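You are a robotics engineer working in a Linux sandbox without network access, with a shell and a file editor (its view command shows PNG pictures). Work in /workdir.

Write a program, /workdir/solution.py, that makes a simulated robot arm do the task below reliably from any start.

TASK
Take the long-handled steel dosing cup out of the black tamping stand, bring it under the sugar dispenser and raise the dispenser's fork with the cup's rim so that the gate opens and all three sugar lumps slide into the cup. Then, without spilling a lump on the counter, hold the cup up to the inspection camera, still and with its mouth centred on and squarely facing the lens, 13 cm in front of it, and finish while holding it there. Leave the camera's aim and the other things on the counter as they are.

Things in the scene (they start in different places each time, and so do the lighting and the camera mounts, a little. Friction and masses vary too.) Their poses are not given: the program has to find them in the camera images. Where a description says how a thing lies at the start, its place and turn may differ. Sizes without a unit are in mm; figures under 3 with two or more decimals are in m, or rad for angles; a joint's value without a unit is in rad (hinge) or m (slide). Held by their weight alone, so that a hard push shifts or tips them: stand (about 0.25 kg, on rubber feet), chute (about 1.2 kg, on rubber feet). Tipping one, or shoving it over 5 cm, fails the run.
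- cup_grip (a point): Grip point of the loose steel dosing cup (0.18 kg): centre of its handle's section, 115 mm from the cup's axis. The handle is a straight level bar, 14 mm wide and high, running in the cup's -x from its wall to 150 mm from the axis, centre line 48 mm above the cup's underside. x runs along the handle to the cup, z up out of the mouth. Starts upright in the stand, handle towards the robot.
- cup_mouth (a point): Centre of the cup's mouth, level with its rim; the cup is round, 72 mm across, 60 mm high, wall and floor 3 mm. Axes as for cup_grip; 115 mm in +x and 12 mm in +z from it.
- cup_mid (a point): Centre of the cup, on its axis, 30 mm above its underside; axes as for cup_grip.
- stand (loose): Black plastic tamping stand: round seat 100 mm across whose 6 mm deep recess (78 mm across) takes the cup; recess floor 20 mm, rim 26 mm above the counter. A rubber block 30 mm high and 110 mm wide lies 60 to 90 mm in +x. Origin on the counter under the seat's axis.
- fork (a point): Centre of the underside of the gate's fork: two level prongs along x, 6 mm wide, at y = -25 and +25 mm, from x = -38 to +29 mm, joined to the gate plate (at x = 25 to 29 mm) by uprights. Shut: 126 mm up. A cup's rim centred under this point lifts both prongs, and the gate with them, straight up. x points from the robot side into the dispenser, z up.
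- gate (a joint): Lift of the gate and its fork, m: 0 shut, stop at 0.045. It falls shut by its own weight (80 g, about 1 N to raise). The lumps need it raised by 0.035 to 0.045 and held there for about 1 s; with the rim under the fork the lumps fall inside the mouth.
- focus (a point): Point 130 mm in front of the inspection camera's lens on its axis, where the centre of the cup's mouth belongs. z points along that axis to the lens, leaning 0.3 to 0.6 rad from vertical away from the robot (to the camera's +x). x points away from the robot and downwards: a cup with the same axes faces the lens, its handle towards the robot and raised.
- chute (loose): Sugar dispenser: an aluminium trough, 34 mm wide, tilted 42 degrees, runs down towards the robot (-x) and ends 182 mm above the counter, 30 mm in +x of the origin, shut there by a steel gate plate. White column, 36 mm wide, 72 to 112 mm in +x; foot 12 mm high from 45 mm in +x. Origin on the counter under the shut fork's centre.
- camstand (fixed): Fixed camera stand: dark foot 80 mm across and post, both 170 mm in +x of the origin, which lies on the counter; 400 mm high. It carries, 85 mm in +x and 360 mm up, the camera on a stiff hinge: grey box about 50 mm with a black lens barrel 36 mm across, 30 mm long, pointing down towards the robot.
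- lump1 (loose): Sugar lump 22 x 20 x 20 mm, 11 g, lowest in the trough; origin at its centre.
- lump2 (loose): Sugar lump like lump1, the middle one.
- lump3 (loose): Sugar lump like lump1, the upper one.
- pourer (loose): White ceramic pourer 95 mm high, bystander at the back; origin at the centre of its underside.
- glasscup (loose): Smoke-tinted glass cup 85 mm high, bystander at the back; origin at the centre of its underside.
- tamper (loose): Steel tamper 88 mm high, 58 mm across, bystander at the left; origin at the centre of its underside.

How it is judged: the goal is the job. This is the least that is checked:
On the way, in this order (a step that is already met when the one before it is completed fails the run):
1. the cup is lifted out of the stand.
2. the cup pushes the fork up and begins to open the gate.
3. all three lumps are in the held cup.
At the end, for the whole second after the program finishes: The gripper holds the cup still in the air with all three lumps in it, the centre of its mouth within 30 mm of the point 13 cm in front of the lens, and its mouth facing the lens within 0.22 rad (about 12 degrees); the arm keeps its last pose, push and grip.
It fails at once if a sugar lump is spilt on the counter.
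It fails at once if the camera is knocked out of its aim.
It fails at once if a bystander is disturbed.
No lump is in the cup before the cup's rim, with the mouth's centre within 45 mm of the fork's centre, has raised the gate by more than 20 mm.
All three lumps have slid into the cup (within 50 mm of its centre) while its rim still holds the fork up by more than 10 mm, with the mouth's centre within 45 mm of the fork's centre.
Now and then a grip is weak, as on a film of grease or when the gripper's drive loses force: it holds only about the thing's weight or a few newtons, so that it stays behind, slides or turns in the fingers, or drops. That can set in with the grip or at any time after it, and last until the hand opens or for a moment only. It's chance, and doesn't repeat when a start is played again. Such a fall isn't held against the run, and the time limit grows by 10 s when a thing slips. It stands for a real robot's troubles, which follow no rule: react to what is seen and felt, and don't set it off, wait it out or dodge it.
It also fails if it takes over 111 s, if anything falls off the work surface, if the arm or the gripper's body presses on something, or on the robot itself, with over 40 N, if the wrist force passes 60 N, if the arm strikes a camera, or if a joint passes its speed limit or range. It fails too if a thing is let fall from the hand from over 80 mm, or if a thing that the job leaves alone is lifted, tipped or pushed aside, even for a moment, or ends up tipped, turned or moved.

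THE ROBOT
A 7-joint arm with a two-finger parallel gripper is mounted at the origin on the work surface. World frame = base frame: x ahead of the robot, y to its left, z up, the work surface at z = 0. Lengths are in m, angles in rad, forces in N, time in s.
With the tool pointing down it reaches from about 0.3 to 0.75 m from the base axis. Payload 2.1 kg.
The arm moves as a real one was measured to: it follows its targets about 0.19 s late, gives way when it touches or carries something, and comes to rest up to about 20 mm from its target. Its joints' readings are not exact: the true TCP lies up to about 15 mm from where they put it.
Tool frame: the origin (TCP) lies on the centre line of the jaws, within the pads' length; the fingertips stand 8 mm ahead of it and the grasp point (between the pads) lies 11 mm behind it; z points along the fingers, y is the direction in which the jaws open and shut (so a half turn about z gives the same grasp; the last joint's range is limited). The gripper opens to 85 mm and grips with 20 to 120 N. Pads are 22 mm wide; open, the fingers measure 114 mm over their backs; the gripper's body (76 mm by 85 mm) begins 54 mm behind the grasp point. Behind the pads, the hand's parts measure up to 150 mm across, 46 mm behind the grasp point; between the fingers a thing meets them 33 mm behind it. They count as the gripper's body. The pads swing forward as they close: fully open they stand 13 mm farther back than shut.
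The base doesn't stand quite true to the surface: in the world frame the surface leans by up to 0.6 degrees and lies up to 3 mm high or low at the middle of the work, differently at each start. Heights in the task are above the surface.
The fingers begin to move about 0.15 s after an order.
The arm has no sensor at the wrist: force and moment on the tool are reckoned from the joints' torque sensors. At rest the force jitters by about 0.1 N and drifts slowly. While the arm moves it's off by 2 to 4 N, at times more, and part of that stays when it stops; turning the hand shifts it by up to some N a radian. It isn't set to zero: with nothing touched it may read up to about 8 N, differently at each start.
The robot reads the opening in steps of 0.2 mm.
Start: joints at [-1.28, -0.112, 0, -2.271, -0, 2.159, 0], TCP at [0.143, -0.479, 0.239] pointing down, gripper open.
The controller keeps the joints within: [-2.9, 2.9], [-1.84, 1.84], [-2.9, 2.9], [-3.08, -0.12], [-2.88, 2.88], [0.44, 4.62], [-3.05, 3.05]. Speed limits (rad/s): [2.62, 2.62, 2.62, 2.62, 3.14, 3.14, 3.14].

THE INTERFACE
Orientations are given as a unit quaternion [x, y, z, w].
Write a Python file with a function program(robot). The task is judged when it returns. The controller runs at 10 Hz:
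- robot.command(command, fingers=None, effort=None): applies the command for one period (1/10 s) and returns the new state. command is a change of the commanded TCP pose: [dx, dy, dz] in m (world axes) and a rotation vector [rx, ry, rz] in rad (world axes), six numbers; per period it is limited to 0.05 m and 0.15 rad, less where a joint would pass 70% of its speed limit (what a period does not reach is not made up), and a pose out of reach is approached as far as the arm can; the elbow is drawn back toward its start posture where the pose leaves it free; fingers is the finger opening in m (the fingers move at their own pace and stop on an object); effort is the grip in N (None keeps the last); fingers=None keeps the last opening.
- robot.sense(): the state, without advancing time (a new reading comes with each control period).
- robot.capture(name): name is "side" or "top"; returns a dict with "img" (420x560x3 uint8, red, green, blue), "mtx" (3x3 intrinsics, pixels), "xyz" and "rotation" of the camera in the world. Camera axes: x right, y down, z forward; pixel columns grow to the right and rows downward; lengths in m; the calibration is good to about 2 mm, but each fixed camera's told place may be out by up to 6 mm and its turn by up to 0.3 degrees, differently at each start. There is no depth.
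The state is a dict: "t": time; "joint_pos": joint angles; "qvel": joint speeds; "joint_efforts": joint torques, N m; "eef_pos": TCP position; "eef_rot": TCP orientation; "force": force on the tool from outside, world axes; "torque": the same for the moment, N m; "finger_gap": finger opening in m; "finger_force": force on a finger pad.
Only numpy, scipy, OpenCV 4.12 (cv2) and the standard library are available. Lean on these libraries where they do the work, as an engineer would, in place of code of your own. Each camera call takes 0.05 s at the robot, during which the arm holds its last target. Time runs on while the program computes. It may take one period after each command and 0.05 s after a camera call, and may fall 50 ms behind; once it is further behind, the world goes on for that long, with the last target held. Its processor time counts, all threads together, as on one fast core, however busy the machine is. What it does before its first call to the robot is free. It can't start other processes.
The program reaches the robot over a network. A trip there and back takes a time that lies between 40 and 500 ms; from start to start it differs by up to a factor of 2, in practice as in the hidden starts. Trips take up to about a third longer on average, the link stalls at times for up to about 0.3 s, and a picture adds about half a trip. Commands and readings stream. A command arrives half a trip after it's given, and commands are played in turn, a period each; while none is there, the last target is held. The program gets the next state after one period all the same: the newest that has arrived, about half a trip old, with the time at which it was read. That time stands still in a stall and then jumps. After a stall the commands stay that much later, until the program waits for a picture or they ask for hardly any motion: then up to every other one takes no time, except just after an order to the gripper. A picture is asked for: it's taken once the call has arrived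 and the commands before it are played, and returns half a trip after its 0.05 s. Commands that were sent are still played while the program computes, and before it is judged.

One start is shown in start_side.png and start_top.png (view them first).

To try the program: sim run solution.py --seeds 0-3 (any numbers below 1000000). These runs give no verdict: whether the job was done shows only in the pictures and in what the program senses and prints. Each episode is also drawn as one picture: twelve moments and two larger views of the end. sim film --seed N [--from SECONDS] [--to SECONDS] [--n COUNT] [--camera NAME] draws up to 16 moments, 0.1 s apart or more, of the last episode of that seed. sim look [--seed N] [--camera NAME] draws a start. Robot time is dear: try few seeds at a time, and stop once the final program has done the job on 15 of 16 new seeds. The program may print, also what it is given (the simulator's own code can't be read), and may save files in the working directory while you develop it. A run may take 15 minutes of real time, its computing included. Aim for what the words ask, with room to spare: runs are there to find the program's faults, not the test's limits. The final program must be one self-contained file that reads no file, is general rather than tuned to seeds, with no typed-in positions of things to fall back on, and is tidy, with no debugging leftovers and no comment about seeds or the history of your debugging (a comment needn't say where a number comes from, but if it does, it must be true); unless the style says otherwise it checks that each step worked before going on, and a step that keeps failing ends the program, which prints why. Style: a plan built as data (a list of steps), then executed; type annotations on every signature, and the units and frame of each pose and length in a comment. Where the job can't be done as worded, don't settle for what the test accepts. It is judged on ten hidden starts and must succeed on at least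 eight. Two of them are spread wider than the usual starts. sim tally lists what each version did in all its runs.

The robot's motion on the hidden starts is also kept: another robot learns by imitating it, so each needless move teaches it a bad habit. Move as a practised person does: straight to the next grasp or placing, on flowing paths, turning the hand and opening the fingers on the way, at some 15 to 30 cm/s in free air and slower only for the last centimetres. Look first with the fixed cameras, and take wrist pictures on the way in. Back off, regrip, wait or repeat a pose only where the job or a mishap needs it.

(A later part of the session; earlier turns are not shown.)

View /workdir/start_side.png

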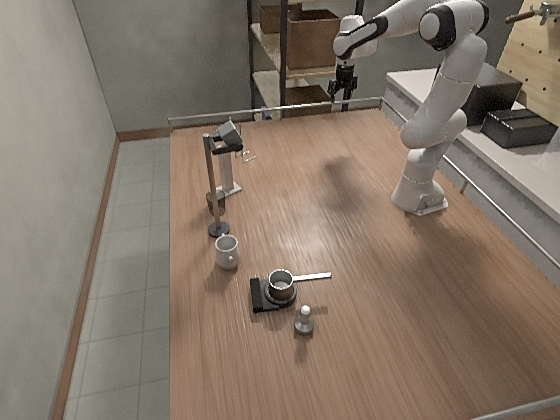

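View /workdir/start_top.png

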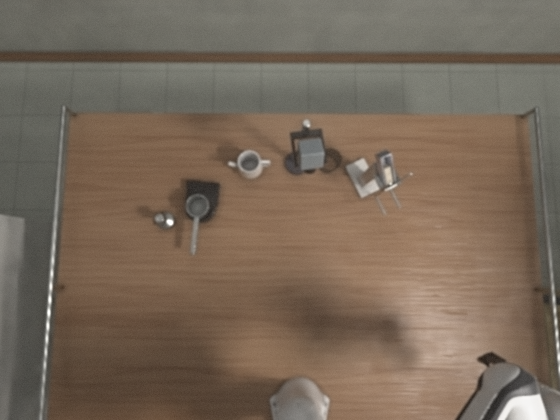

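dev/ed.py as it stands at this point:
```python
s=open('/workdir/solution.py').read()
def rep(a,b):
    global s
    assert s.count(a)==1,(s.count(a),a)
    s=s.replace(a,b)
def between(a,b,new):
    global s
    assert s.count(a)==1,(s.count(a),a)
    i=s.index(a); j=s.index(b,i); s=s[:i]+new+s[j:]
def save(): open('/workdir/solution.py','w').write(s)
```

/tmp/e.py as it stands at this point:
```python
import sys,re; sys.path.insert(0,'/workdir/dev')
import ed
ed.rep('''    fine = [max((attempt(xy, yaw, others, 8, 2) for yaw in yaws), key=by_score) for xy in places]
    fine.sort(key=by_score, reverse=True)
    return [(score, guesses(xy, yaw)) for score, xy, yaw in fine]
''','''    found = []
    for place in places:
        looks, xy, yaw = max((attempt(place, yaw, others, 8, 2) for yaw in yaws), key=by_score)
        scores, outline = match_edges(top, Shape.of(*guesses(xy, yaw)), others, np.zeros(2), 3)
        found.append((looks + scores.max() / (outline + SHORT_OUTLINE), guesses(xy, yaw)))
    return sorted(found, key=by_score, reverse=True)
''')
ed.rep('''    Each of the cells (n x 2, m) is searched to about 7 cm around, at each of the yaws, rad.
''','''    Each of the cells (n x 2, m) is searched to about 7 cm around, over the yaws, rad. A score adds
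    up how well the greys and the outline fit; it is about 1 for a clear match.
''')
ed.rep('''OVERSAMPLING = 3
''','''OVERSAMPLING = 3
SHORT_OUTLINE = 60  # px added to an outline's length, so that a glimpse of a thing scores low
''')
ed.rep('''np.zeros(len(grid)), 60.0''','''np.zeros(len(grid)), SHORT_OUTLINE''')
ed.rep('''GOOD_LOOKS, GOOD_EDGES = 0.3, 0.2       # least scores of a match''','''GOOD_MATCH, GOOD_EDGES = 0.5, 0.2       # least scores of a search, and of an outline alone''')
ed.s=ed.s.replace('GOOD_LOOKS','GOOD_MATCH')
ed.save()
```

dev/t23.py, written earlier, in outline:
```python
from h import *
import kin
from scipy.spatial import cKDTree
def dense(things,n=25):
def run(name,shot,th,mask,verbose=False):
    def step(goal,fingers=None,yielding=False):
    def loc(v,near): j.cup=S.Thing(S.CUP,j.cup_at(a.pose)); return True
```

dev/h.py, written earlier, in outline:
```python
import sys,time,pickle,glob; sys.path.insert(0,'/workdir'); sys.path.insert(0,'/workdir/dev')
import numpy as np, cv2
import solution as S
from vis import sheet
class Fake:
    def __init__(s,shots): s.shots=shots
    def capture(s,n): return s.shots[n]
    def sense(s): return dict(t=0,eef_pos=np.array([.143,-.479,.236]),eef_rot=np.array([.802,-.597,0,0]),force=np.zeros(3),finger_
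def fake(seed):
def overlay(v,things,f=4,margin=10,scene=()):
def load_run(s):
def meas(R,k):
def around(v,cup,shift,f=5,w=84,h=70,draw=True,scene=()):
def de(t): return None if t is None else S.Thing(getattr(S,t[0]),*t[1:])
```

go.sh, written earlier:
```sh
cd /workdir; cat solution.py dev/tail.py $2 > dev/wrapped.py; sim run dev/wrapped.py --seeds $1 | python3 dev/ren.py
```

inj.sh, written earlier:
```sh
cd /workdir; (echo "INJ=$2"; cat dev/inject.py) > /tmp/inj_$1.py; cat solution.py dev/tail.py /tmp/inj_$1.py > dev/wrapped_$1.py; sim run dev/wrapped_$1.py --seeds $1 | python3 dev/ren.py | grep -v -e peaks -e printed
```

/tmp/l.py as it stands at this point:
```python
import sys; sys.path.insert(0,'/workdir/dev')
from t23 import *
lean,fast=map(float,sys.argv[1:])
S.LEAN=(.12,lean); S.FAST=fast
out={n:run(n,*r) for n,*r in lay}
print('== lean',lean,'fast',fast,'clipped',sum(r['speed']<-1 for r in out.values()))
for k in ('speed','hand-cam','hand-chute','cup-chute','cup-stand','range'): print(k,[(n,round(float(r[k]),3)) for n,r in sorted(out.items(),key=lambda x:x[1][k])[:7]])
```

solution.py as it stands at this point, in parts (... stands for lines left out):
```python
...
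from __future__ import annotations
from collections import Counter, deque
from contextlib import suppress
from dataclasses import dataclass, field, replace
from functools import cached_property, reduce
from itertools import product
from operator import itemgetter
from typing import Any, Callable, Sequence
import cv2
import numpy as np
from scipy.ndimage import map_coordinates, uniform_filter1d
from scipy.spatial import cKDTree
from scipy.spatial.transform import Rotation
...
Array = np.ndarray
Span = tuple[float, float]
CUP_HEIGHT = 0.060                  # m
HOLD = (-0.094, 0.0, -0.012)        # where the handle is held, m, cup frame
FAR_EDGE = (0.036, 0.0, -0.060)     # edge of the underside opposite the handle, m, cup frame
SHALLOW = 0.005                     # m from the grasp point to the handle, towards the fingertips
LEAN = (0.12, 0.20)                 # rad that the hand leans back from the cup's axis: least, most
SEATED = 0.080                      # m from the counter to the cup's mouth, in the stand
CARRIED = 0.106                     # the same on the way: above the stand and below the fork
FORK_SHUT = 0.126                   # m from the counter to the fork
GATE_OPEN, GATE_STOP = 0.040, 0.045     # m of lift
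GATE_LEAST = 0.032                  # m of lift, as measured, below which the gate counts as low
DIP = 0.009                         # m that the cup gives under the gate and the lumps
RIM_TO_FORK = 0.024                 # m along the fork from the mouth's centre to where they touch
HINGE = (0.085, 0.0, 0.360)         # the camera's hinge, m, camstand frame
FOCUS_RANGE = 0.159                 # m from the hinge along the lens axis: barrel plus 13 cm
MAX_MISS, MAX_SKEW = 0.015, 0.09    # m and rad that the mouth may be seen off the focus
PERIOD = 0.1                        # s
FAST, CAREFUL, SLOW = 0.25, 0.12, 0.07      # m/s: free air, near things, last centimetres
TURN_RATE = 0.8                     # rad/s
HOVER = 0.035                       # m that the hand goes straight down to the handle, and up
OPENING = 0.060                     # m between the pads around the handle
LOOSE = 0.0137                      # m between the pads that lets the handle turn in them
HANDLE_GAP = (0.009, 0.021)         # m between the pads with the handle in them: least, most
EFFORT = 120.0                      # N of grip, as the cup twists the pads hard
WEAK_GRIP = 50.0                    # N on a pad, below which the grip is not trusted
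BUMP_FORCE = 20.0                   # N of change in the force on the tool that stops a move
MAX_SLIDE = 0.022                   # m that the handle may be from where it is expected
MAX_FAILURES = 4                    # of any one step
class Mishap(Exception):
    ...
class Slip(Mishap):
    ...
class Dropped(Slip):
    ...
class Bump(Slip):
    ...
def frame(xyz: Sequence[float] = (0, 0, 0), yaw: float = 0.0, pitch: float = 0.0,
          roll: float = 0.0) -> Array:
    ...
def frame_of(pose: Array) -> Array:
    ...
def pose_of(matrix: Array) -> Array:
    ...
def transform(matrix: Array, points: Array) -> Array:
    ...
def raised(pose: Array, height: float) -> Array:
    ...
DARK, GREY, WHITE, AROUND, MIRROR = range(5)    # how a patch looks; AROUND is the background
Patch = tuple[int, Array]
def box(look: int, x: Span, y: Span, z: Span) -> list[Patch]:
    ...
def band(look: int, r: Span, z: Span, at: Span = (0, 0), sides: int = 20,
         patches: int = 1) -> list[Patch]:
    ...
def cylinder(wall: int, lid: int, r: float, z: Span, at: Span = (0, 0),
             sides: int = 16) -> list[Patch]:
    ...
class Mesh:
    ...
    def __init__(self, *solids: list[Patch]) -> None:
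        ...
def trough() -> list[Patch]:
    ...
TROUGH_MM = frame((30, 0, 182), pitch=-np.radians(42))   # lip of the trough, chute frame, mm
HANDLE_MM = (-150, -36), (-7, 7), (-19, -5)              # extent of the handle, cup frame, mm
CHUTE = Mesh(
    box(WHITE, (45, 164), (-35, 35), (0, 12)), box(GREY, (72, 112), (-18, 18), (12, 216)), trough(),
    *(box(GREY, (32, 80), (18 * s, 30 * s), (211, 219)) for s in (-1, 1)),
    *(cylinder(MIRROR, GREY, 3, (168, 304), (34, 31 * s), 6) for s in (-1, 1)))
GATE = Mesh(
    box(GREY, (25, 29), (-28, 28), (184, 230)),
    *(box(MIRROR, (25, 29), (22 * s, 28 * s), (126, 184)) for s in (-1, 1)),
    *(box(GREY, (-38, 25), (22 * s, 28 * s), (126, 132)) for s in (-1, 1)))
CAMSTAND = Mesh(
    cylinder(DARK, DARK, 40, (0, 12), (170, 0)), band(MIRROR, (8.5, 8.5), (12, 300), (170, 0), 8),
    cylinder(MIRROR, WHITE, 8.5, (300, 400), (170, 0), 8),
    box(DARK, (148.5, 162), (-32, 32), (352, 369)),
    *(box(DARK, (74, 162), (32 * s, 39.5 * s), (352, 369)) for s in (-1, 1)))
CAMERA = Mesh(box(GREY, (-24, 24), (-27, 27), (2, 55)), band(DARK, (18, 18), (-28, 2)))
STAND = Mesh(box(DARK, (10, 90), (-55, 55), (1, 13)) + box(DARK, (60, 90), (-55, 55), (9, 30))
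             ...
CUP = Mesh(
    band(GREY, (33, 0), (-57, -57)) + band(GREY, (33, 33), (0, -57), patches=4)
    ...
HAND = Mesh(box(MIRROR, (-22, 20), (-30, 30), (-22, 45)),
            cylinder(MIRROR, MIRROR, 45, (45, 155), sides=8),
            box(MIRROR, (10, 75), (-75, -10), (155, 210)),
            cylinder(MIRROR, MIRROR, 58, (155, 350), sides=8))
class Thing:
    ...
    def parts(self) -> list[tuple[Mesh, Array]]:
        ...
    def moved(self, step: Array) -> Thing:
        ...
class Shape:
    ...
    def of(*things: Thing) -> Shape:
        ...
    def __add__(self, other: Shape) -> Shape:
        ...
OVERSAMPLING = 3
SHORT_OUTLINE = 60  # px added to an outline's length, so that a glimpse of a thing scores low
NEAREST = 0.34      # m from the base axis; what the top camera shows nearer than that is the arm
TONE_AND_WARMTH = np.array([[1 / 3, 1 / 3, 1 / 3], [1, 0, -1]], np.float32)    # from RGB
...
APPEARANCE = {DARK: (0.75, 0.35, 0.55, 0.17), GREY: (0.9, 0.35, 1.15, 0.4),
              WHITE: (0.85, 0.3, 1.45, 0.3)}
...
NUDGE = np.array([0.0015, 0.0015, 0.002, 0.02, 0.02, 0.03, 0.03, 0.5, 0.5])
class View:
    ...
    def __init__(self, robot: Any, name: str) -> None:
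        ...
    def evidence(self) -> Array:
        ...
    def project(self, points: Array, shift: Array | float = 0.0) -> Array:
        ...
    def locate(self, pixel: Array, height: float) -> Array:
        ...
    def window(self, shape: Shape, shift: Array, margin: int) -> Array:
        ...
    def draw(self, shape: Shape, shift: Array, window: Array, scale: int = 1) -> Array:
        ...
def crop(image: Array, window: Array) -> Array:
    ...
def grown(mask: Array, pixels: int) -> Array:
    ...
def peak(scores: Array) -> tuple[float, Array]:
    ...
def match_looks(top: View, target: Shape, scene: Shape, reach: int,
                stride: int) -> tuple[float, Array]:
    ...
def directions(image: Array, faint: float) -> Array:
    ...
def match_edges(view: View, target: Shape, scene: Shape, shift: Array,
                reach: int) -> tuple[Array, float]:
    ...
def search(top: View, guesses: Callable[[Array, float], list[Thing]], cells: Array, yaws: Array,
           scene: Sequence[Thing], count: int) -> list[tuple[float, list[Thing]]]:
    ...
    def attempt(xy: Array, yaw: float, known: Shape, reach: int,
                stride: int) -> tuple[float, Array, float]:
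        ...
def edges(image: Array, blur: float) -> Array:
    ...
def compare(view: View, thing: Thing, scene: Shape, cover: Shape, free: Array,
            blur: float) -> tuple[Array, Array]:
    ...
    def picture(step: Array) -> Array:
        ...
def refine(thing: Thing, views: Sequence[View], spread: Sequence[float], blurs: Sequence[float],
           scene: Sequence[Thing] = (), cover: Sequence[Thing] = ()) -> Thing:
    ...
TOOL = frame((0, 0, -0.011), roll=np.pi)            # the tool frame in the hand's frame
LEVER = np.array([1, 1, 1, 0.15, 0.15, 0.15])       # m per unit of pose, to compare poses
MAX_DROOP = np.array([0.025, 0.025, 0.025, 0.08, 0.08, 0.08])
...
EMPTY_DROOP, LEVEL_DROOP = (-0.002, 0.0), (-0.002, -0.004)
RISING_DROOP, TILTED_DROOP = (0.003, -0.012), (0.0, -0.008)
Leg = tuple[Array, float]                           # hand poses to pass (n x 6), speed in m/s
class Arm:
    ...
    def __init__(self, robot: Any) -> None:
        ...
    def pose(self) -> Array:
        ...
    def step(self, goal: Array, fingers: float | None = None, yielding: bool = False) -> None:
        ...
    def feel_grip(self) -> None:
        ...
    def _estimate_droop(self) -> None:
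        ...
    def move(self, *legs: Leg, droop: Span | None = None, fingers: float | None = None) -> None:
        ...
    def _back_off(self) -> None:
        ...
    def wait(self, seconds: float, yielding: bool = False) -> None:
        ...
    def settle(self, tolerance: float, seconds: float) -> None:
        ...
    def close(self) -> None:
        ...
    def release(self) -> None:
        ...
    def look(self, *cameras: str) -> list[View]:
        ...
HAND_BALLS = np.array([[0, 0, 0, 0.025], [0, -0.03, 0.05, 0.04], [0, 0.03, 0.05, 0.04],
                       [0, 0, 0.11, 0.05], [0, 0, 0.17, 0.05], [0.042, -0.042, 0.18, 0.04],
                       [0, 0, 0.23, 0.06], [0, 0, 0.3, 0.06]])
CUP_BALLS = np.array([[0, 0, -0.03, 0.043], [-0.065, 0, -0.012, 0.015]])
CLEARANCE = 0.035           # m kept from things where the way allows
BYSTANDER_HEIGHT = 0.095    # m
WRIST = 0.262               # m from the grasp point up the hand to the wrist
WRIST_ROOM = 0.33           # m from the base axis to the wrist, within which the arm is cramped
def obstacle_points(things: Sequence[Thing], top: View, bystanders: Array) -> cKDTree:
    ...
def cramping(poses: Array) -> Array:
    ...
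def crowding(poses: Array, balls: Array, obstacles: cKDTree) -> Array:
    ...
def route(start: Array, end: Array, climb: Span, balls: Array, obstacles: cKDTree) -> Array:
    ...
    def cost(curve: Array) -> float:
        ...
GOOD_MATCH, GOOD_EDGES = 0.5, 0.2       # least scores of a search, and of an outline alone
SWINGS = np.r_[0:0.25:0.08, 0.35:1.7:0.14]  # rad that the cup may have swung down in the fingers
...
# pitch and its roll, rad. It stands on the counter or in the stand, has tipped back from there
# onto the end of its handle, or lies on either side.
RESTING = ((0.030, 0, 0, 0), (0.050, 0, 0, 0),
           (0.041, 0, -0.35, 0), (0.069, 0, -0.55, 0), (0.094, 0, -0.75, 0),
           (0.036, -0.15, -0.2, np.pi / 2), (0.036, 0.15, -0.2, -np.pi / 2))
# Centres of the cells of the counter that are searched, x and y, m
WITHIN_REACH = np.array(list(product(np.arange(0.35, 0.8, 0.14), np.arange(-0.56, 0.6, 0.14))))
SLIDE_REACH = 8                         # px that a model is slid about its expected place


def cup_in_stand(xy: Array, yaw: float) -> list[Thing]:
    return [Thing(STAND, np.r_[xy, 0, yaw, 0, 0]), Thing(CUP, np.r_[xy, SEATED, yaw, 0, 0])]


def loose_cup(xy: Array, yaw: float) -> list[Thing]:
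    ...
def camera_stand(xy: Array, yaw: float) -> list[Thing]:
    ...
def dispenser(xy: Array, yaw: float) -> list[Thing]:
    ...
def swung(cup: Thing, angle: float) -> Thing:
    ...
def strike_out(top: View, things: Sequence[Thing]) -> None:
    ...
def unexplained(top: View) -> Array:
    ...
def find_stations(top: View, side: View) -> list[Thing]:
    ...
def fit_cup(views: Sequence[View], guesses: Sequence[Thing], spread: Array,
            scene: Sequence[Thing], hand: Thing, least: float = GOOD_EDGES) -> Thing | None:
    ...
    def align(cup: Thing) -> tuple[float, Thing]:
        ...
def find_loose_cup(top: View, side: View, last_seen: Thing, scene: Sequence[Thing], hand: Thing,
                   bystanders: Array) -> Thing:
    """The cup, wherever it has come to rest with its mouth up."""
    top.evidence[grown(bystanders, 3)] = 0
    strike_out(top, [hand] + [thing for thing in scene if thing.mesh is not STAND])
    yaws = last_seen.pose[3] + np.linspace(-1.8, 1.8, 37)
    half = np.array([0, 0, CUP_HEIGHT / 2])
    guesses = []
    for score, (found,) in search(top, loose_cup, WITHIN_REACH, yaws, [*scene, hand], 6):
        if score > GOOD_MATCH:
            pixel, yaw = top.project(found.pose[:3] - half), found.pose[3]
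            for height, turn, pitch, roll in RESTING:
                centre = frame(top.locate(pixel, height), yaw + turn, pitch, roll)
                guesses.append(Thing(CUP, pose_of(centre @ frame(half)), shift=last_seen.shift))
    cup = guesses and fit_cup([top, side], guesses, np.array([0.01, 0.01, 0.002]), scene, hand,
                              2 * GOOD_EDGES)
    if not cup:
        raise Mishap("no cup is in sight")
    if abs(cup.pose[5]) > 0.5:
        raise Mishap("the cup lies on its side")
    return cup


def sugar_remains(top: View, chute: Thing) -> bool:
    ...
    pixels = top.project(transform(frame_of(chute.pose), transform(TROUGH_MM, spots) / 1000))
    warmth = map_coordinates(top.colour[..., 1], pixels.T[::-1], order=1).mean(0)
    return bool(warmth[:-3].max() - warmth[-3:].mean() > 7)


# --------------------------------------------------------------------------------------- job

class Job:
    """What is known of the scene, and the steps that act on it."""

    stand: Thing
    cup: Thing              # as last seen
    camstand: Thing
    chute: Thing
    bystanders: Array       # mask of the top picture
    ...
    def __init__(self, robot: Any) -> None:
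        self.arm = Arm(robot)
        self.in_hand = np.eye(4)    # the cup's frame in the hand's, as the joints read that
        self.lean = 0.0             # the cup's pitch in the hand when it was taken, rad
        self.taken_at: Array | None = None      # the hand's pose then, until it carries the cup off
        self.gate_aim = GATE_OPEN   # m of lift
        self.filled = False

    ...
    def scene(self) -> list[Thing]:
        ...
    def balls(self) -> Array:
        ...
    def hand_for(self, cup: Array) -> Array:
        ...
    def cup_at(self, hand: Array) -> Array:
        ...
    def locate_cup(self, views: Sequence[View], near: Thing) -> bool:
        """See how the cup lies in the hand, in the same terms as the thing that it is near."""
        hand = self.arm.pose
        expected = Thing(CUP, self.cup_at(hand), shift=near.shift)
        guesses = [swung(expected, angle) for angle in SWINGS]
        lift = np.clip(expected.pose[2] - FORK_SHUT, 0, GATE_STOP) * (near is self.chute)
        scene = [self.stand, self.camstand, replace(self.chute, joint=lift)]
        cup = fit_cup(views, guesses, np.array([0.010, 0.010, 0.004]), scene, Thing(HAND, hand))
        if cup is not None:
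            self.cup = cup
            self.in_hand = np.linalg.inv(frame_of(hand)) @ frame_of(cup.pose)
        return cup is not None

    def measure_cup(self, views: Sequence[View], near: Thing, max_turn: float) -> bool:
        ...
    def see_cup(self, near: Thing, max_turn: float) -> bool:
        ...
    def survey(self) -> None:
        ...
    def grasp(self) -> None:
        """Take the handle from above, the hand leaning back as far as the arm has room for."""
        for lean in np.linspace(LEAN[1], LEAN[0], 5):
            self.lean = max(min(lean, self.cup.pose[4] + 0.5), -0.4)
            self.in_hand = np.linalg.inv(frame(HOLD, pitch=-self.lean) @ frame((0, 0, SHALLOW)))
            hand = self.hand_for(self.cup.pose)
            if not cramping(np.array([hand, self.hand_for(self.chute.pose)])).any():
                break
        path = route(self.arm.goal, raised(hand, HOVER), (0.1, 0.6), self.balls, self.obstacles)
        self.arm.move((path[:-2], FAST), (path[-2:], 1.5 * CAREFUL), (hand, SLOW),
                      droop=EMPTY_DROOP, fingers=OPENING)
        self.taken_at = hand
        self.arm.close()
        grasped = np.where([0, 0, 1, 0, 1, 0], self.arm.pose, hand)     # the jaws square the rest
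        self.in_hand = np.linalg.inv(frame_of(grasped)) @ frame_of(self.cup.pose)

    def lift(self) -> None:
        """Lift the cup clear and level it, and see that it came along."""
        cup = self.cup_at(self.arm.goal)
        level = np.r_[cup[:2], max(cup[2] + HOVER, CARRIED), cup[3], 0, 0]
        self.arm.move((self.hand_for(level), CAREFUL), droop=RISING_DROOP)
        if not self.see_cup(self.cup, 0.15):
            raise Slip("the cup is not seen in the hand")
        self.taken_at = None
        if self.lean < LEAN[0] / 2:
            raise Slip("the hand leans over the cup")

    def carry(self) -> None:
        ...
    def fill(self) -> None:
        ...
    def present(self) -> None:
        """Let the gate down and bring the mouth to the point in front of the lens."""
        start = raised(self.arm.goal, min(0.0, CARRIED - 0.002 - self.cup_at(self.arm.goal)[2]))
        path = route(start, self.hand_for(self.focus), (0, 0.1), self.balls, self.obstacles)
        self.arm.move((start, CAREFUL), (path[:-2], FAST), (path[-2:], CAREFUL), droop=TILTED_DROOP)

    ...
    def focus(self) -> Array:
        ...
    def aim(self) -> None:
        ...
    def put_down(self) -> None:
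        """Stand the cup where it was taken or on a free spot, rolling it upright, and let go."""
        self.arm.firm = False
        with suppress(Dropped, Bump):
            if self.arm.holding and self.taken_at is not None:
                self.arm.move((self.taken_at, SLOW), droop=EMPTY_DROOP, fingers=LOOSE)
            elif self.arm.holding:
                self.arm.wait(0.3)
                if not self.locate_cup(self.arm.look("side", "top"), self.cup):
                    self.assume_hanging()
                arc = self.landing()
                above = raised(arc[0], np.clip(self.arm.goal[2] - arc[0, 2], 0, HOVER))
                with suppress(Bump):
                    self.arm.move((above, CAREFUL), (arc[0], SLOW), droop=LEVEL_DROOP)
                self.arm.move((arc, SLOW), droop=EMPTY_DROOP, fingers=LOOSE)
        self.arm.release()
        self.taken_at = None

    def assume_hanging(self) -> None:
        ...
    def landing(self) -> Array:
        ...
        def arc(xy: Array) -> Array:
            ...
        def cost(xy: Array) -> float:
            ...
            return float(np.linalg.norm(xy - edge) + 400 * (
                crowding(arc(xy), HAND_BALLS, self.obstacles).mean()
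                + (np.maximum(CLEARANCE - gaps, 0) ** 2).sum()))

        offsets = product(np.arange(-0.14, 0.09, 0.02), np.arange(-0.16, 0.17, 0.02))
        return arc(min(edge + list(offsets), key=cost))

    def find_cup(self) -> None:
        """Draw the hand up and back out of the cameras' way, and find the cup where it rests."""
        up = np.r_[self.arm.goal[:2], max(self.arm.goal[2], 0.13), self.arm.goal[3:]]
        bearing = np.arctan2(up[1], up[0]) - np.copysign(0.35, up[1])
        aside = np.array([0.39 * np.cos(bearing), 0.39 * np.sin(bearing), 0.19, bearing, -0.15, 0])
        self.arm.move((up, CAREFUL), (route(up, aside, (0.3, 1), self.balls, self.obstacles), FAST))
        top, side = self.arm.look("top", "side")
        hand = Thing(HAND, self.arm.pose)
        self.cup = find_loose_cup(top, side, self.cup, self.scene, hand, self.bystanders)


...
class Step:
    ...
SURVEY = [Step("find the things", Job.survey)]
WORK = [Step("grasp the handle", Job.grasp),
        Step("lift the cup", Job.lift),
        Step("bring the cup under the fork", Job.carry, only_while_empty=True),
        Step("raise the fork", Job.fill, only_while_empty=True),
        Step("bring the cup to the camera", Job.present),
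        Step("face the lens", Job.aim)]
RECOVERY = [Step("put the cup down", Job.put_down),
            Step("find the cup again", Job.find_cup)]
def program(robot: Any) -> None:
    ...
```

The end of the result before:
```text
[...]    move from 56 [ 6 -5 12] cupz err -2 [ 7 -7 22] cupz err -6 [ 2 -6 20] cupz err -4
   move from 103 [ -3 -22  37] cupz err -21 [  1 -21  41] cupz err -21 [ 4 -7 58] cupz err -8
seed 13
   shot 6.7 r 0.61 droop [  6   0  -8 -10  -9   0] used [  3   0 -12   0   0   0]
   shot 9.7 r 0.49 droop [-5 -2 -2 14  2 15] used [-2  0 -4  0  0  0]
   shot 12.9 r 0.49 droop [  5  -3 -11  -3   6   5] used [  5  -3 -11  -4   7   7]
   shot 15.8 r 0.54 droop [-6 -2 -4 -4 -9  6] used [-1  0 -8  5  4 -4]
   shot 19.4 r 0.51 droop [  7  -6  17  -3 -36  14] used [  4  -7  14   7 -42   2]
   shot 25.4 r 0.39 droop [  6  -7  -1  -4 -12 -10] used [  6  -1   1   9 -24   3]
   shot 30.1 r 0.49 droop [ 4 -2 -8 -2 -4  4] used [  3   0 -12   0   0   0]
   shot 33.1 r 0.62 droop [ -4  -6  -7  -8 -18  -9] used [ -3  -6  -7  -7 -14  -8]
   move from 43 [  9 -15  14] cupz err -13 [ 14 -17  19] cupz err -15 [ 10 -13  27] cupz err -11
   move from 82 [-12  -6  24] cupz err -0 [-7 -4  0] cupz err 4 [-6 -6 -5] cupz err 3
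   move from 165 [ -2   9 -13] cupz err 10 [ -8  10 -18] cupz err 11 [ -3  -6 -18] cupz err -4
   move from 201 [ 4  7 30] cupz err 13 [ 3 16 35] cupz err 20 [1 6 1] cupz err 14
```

```bash
cd /workdir && cat > /tmp/e.py <<'E'
import sys,re; sys.path.insert(0,'/workdir/dev')
import ed
ed.rep('''        path = route(start, self.hand_for(self.focus), (0, 0.1), self.balls, self.obstacles)
''','''        end = self.hand_for(self.focus)
        # The shorter the way, m, the later the climb, as the cup has to get out from under the fork
        climb = np.interp(np.linalg.norm((end - start)[:2]), (0.2, 0.5), (0, 0.7))
        path = route(start, end, (0, climb), self.balls, self.obstacles)
''')
ed.save()
E
python3 /tmp/e.py; cat > /tmp/l.py <<'E'
import sys; sys.path.insert(0,'/workdir/dev')
from t23 import *
out={n:run(n,*r) for n,*r in lay}
for k in ('speed','hand-cam','hand-chute','cup-chute','cup-stand','cup-cam','range'): print(k,[(n,round(float(r[k]),3)) for n,r in sorted(out.items(),key=lambda x:x[1][k])[:7]])
L={n:r for n,*r in lay}
for n,_ in sorted(out.items(),key=lambda x:x[1]['cup-chute'])[:2]: print(n,[p[[0,1,3]] for p,_ in L[n][1]]); run(n,*L[n],'c')
E
OMP_NUM_THREADS=1 python3 /tmp/l.py
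```

```text
speed [('157', -0.946), ('102', -0.84), ('125', -0.764), ('21', -0.756), ('152', -0.747), ('13', -0.739), ('121', -0.709)]
hand-cam [('124', 0.023), ('133', 0.026), ('102', 0.026), ('105', 0.026), ('116', 0.026), ('140', 0.026), ('137', 0.026)]
hand-chute [('101', 0.023), ('124', 0.025), ('157', 0.025), ('13', 0.025), ('4', 0.026), ('9', 0.026), ('129', 0.026)]
cup-chute [('139', 0.01), ('16', 0.011), ('105', 0.012), ('143', 0.012), ('128', 0.013), ('0', 0.014), ('124', 0.014)]
cup-stand [('3', 0.021), ('136', 0.022), ('125', 0.022), ('156', 0.023), ('119', 0.023), ('149', 0.023), ('155', 0.024)]
cup-cam [('148', 0.039), ('17', 0.047), ('11', 0.055), ('111', 0.058), ('132', 0.072), ('110', 0.074), ('138', 0.083)]
range [('124', 0.137), ('11', 0.164), ('7', 0.173), ('154', 0.184), ('18', 0.184), ('125', 0.184), ('143', 0.184)]
139 [array([ 0.604, -0.365,  0.219]), array([ 0.605, -0.362,  0.152]), array([ 0.632,  0.234, -0.087]), array([ 0.647,  0.069, -0.282])]
carry [-0.013 -0.064  0.107] [-0.224  0.     0.   ] 0.019
carry [-0.012 -0.044  0.106] [-0.243  0.     0.   ] 0.02
carry [-0.009 -0.028  0.106] [-0.258  0.     0.   ] 0.02
carry [-0.006 -0.015  0.106] [-0.269  0.     0.   ] 0.02
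carry [-0.003 -0.007  0.106] [-0.276  0.     0.   ] 0.02
carry [-0.001 -0.003  0.106] [-0.28  0.    0.  ] 0.02
present [0.    0.    0.174] [-0.282  0.     0.   ] 0.0
present [0.    0.    0.171] [-0.282  0.     0.   ] 0.001
present [0.    0.    0.165] [-0.282  0.     0.   ] 0.001
present [0.    0.    0.156] [-0.282  0.     0.   ] 0.0
present [0.    0.    0.145] [-0.282  0.     0.   ] 0.001
present [-0.     0.     0.133] [-0.282  0.    -0.   ] 0.001
present [-0.     0.003  0.122] [-0.279  0.     0.   ] 0.004
present [-0.001  0.01   0.114] [-0.27   0.002  0.   ] 0.012
present [-0.003  0.025  0.11 ] [-0.252  0.007  0.   ] 0.016
present [-0.006  0.045  0.111] [-0.228  0.019  0.   ] 0.014
present [-0.01   0.068  0.117] [-0.2    0.039  0.   ] 0.01
16 [array([ 0.54 , -0.389, -0.077]), array([ 0.54 , -0.392, -0.002]), array([0.584, 0.191, 0.073]), array([ 0.57 ,  0.023, -0.084])]
carry [-0.013 -0.062  0.107] [-0.072  0.     0.   ] 0.019
carry [-0.01  -0.041  0.106] [-0.076  0.     0.   ] 0.02
carry [-0.007 -0.024  0.106] [-0.079  0.     0.   ] 0.02
carry [-0.004 -0.012  0.106] [-0.082  0.     0.   ] 0.02
carry [-0.002 -0.005  0.106] [-0.083  0.     0.   ] 0.02
carry [-0.001 -0.001  0.106] [-0.084  0.     0.   ] 0.02
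present [0.    0.    0.174] [-0.084  0.     0.   ] 0.0
present [0.    0.    0.171] [-0.084  0.     0.   ] 0.001
present [0.    0.    0.165] [-0.084  0.     0.   ] 0.001
present [0.    0.    0.156] [-0.084  0.     0.   ] 0.0
present [0.    0.    0.145] [-0.084  0.     0.   ] 0.001
present [-0.     0.     0.133] [-0.084  0.    -0.   ] 0.001
present [-0.001  0.002  0.122] [-0.081  0.     0.   ] 0.004
present [-0.003  0.009  0.114] [-0.075  0.002  0.   ] 0.012
present [-0.005  0.022  0.11 ] [-0.062  0.008  0.   ] 0.016
present [-0.006  0.041  0.11 ] [-0.044  0.02   0.   ] 0.015
present [-0.004  0.064  0.115] [-0.024  0.041  0.   ] 0.011
```

```bash
cd /workdir/dev && cat > /tmp/l.py <<'E'
import sys; sys.path.insert(0,'/workdir/dev')
from h import *
for s in (6,9,12,13,14,15):
    L=load_run(s)['log']; ff=np.array([l[3]['finger_force'] for l in L]); i=np.argmax(ff>100); j=i+np.argmax(ff[i:]<100)
    print(s,[(l[1],round(l[3]['finger_gap']*1000,1),round(l[3]['finger_force'])) for l in L[j-5:j+22:2]])
E
OMP_NUM_THREADS=1 python3 /tmp/l.py
```

```bash
cd /workdir && bash dev/go.sh 16-18
```

```text
6 [(None, 41.8, 0), (None, 12.7, 85), (None, 12.1, 117), (None, 13.9, 7), (None, 13.9, 6), (None, 13.9, 6), (None, 0.0, 0), (None, 0.0, 0), (None, 0.0, 0), (None, 0.0, 0), (None, 0.0, 0), (None, 0.0, 0), (0.06, 0.0, 0), (None, 0.0, 0)]
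9 [(None, 49.3, 0), (None, 19.2, 0), (None, 12.1, 116), (None, 14.1, 5), (None, 14.1, 4), (None, 13.9, 4), (None, 13.9, 5), (0.06, 14.1, 4), (None, 14.1, 4), (None, 24.9, 0), (None, 54.8, 0), (None, 60.0, 0), (None, 60.0, 0), (None, 60.0, 0)]
12 [(0.0139, 12.1, 117), (None, 12.1, 117), (None, 12.1, 117), (None, 13.9, 5), (None, 13.9, 5), (None, 13.9, 5), (None, 13.9, 5), (None, 13.9, 5), (None, 13.9, 5), (None, 13.9, 5), (None, 13.9, 5), (None, 13.9, 5), (0.06, 13.9, 5), (None, 13.9, 5)]
13 [(None, 11.9, 128), (None, 11.9, 128), (None, 11.9, 128), (None, 13.9, 5), (None, 12.3, 117), (None, 12.3, 117), (None, 12.3, 117), (None, 12.3, 117), (None, 12.3, 117), (None, 12.3, 118), (None, 12.3, 118), (None, 12.3, 119), (None, 12.3, 119), (None, 12.3, 119)]
14 [(None, 11.7, 129), (None, 11.7, 129), (None, 11.7, 129), (None, 13.9, 5), (None, 13.9, 5), (None, 13.9, 5), (None, 13.9, 5), (None, 13.9, 5), (None, 13.9, 5), (None, 13.9, 8), (None, 13.9, 13), (None, 14.1, 21), (None, 14.1, 30), (None, 14.1, 28)]
15 [(None, 12.1, 118), (None, 12.1, 118), (None, 12.1, 118), (None, 14.3, 5), (None, 14.3, 7), (None, 14.3, 3), (None, 14.3, 3), (None, 14.3, 3), (None, 14.3, 4), (None, 14.3, 3), (None, 14.3, 2), (0.0137, 14.3, 4), (None, 14.3, 4), (None, 13.9, 10)]
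```

```text
seed 16: ran (19.5 s, 1.55 s of it while the program computed)
  peaks (forces smoothed over 0.04 s; joint_speed as a share of its limit): {'wrist_N': 3.63, 'joint_speed': 0.38}
  printed:
    1.0 survey cup [ 0.5403 -0.392   0.0019] cam [0.584  0.1913 0.0715] 0.47 chute [ 0.57    0.0225 -0.0807]
    5.7 grasp lean 0.20 gap 0.0123
    7.1 lift cup [ 0.5399 -0.3934  0.1123  0.001   0.0141 -0.0066] turn 0.02
    10.8 carry cup [ 0.5617  0.0148  0.1102 -0.0471 -0.0011  0.002 ] turn 0.00
    14.2 fill cup [ 0.5694  0.0213  0.1649 -0.0825  0.0769 -0.0006] turn 0.08
    16.6 present 
    17.9 aim miss [ 0.0047  0.0063 -0.0053  0.0152  0.0169 -0.0055]
    Done: the trough is empty and the mouth is seen 9 mm from the focus.
seed 17: ran (20.17 s, 1.6 s of it while the program computed)
  peaks (forces smoothed over 0.04 s; joint_speed as a share of its limit): {'wrist_N': 4.28, 'joint_speed': 0.36}
  printed:
    0.6 survey cup [ 0.552   0.2475 -0.0498] cam [ 0.5021 -0.0425  0.0536] 0.53 chute [ 0.6341 -0.2759  0.104 ]
    6.8 grasp lean 0.20 gap 0.0121
    8.0 lift cup [ 0.5579  0.2575  0.1184 -0.0753 -0.0318  0.0131] turn -0.02
    11.8 carry cup [ 0.6319 -0.2732  0.1054  0.0842 -0.0166 -0.0121] turn -0.04
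    14.9 fill cup [ 0.6349 -0.2794  0.1586  0.0547  0.1404  0.0013] turn 0.10
    17.5 present 
    18.7 aim miss [ 0.0074  0.0037  0.0018  0.0435 -0.034   0.0042]
    Done: the trough is empty and the mouth is seen 8 mm from the focus.
seed 18: ran (29.9 s, 2.4 s of it while the program computed)
  peaks (forces smoothed over 0.04 s; joint_speed as a share of its limit): {'wrist_N': 3.59, 'joint_speed': 0.4}
  printed:
    1.0 survey cup [ 0.4949  0.2007 -0.1172] cam [ 0.5363 -0.1063  0.0833] 0.50 chute [ 0.5235 -0.3765  0.0443]
    7.2 grasp lean 0.20 gap 0.0119
    7.4 lift cup [ 0.4949  0.2007  0.08   -0.1172  0.      0.    ] turn -0.00
    Could not lift the cup, because the grip has gone weak; trying again.
    8.6 put_down cup [ 0.4949  0.2007  0.08   -0.1172  0.      0.    ] turn -0.00
    11.4 find_cup cup [ 0.4959  0.2004  0.0808 -0.1085 -0.0117  0.    ] turn -0.00
    14.9 grasp lean 0.20 gap 0.0119
    16.4 lift cup [ 0.4986  0.2032  0.117  -0.1199 -0.0016  0.0044] turn 0.00
    20.8 carry cup [ 0.5233 -0.3687  0.1069  0.0234 -0.0148 -0.01  ] turn -0.01
    24.2 fill cup [ 0.5233 -0.3742  0.1697  0.0234  0.0591  0.0016] turn 0.05
    27.0 present 
    28.3 aim miss [-0.0001 -0.0006 -0.0052  0.032   0.0137  0.0041]
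    Done: the trough is empty and the mouth is seen 5 mm from the focus.
seed 16 drawn, picture: /workdir/pics/film_46_16.png
seed 17 drawn, picture: /workdir/pics/film_46_17.png
seed 18 drawn, picture: /workdir/pics/film_46_18.png
3 run
```

View /workdir/pics/film_46_17.png

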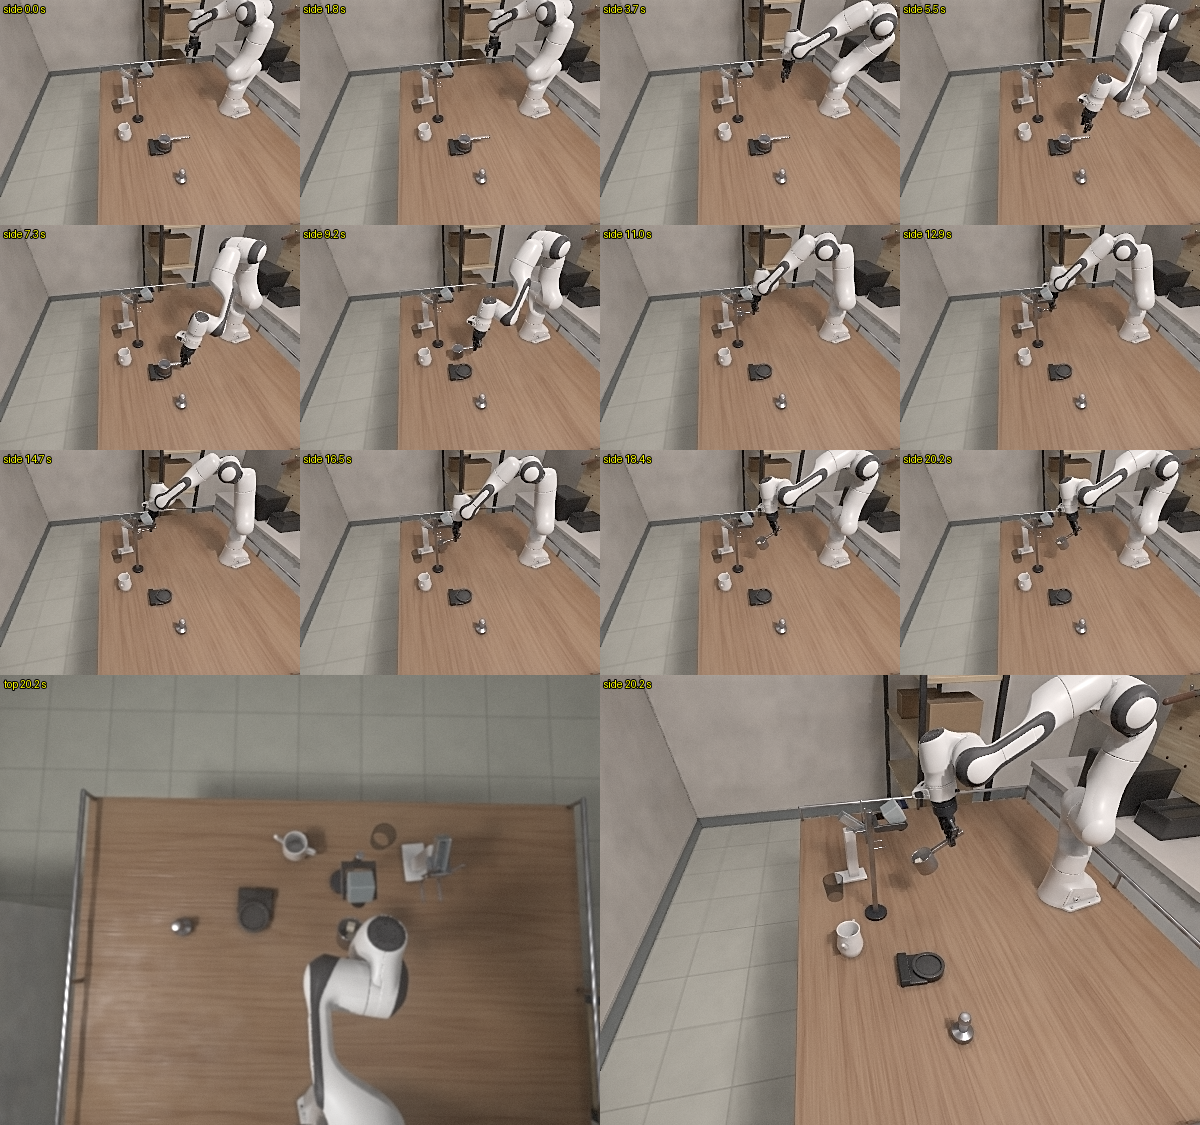

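```bash
cd /workdir && cat > /tmp/e.py <<'E'
import sys,re; sys.path.insert(0,'/workdir/dev')
import ed
ed.rep('''        self.taken_at: Array | None = None      # the hand's pose then, until it carries the cup off
''','''        self.taken_from: Thing | None = None    # the cup as it rested then, until it is lifted
''')
ed.between('''        for lean in np.linspace(LEAN[1]''','''        grasped = np.where''','''        for lean in np.linspace(LEAN[1], LEAN[0], 5):
            self.lean = max(min(lean, self.cup.pose[4] + 0.5), -0.4)    # less on a tipped-back cup
            hand = grip_for(self.cup.pose, self.lean)
            if not cramping(np.array([hand, grip_for(self.chute.pose, self.lean)])).any():
                break
        legs: list[Leg] = []
        if np.linalg.norm((hand - self.arm.goal)[:2]) > OPENING / 4:
            path = route(self.arm.goal, raised(hand, HOVER), (0.1, 0.6), HAND_BALLS, self.obstacles)
            legs = [(path[:-2], FAST), (path[-2:], 1.5 * CAREFUL)]
        self.arm.move(*legs, (hand, SLOW), droop=EMPTY_DROOP, fingers=OPENING)
        self.taken_from = self.cup
        self.arm.close()
''')
ed.rep('''            raise Slip("the cup is not seen in the hand")
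        self.taken_at = None
''','''            raise Slip("the cup is not seen in the hand")
        self.taken_from = None
''')
ed.rep('''            if self.arm.holding and self.taken_at is not None:
                self.arm.move((self.taken_at, SLOW), droop=EMPTY_DROOP, fingers=LOOSE)
''','''            if self.arm.holding and self.taken_from:
                back = grip_for(self.taken_from.pose, self.lean)
                self.arm.move((back, SLOW), droop=EMPTY_DROOP, fingers=LOOSE)
''')
ed.rep('''        self.arm.release()
        self.taken_at = None
''','''        self.arm.release()
''')
ed.rep('''    def find_cup(self) -> None:
        """Draw the hand up and back out of the cameras' way, and find the cup where it rests."""
''','''    def sees(self, cup: Thing) -> bool:
        """Whether the cup rests as given, to within about a centimetre."""
        views = self.arm.look("top", "side")
        found = fit_cup(views, [cup], HELD_SPREAD, self.scene, Thing(HAND, self.arm.pose),
                        1.5 * GOOD_EDGES)
        return bool(found and np.linalg.norm((found.pose - cup.pose) * LEVER) < MAX_SLIDE / 2)

    def find_cup(self) -> None:
        """Unless the cup is where it was taken, draw the hand out of the way and look for it."""
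        before, self.taken_from = self.taken_from, None
        if before and self.sees(before):
            self.cup = before
            return
''')
ed.rep('''fit_cup(views, guesses, np.array([0.010, 0.010, 0.004]), scene, Thing(HAND, hand))''','''fit_cup(views, guesses, HELD_SPREAD, scene, Thing(HAND, hand))''')
ed.rep('''fit_cup([top, side], guesses, np.array([0.01, 0.01, 0.002]), scene, hand,
                              2 * GOOD_EDGES)''','''fit_cup([top, side], guesses, RESTING_SPREAD, scene, hand, 2 * GOOD_EDGES)''')
ed.rep('''SLIDE_REACH = 8  ''','''# How uncertain the cup's x, y and z are, m, in the hand and in one of the ways it can rest
HELD_SPREAD, RESTING_SPREAD = np.array([0.010, 0.010, 0.004]), np.array([0.010, 0.010, 0.002])
SLIDE_REACH = 8  ''')
ed.rep('''class Job:
''','''def grip_for(cup: Array, lean: float) -> Array:
    """The hand's pose that takes the handle of a cup at a pose, leaning back by lean, rad."""
    return pose_of(frame_of(cup) @ frame(HOLD, pitch=-lean) @ frame((0, 0, SHALLOW)))


class Job:
''')
ed.save()
E
python3 /tmp/e.py; grep -n taken_at solution.py; awk 'length>100{print FILENAME": "FNR}' solution.py; bash dev/inj.sh 19 "('lift',1,999,0.0139)"; bash dev/inj.sh 20 "('lift',6,999,0.0139)"
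```

```text
seed 19: ran (23.77 s, 1.67 s of it while the program computed)
    0.7 survey cup [ 0.6014  0.0182 -0.2416] cam [ 0.6073  0.3296 -0.0227] 0.42 chute [ 0.6155 -0.205  -0.2694]
    6.4 grasp lean 0.20 gap 0.0119
    INJECT ('lift', 1, 999, 0.0139)
    6.9 lift cup [ 0.6014  0.0182  0.08   -0.2416  0.      0.    ] turn -0.00
    Could not lift the cup, because the grip has gone weak; trying again.
    8.4 put_down cup [ 0.6014  0.0182  0.08   -0.2416  0.      0.    ] turn -0.00
    9.2 find_cup cup [ 0.6014  0.0182  0.08   -0.2416  0.      0.    ] turn -0.00
    10.7 grasp lean 0.20 gap 0.0119
    11.9 lift cup [ 0.6071  0.0303  0.1202 -0.2461 -0.0046  0.0001] turn 0.00
    14.4 carry cup [ 0.6119 -0.2109  0.1081 -0.1763  0.0004 -0.0105] turn 0.01
    17.5 fill cup [ 0.6173 -0.2032  0.1651 -0.1843  0.0542  0.0018] turn 0.06
    21.0 present 
    22.3 aim miss [-0.0003 -0.0062 -0.0074  0.0042  0.0346 -0.0013]
    Done: the trough is empty and the mouth is seen 10 mm from the focus.
seed 19 drawn, picture: /workdir/pics/film_47_19.png
1 run
seed 20: ran (31.04 s, 1.61 s of it while the program computed)
    0.7 survey cup [0.5438 0.1825 0.1367] cam [ 0.5547 -0.1381 -0.0959] 0.30 chute [ 0.5813 -0.2687 -0.1457]
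    6.5 grasp lean 0.20 gap 0.0119
    INJECT ('lift', 6, 999, 0.0139)
    7.7 lift cup [0.5438 0.1825 0.08   0.1367 0.     0.    ] turn -0.00
    Could not lift the cup, because the grip has gone weak; trying again.
    9.4 put_down cup [0.5438 0.1825 0.08   0.1367 0.     0.    ] turn -0.00
    10.2 find_cup cup [0.5438 0.1825 0.08   0.1367 0.     0.    ] turn -0.00
    11.7 grasp lean 0.20 gap 0.0119
    11.9 lift cup [0.5438 0.1825 0.08   0.1367 0.     0.    ] turn -0.00
    Could not lift the cup, because the grip has gone weak; trying again.
    13.1 put_down cup [0.5438 0.1825 0.08   0.1367 0.     0.    ] turn -0.00
    13.9 find_cup cup [0.5438 0.1825 0.08   0.1367 0.     0.    ] turn -0.00
    15.4 grasp lean 0.20 gap 0.0119
    15.6 lift cup [0.5438 0.1825 0.08   0.1367 0.     0.    ] turn -0.00
    Could not lift the cup, because the grip has gone weak; trying again.
    16.8 put_down cup [0.5438 0.1825 0.08   0.1367 0.     0.    ] turn -0.00
    17.6 find_cup cup [0.5438 0.1825 0.08   0.1367 0.     0.    ] turn -0.00
    19.1 grasp lean 0.20 gap 0.0117
    20.3 lift cup [ 0.5505  0.1783  0.1157  0.1324 -0.014  -0.004 ] turn -0.01
    23.6 carry cup [ 0.5758 -0.272   0.1068 -0.1807  0.0004 -0.0162] turn -0.00
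    26.6 fill cup [ 0.5832 -0.2688  0.1601 -0.1832  0.0936  0.002 ] turn 0.09
    28.8 present 
    29.5 aim miss [ 0.0038  0.0052  0.0012  0.0578 -0.0278  0.0119]
    Done: the trough is empty and the mouth is seen 7 mm from the focus.
seed 20 drawn, picture: /workdir/pics/film_48_20.png
1 run
```

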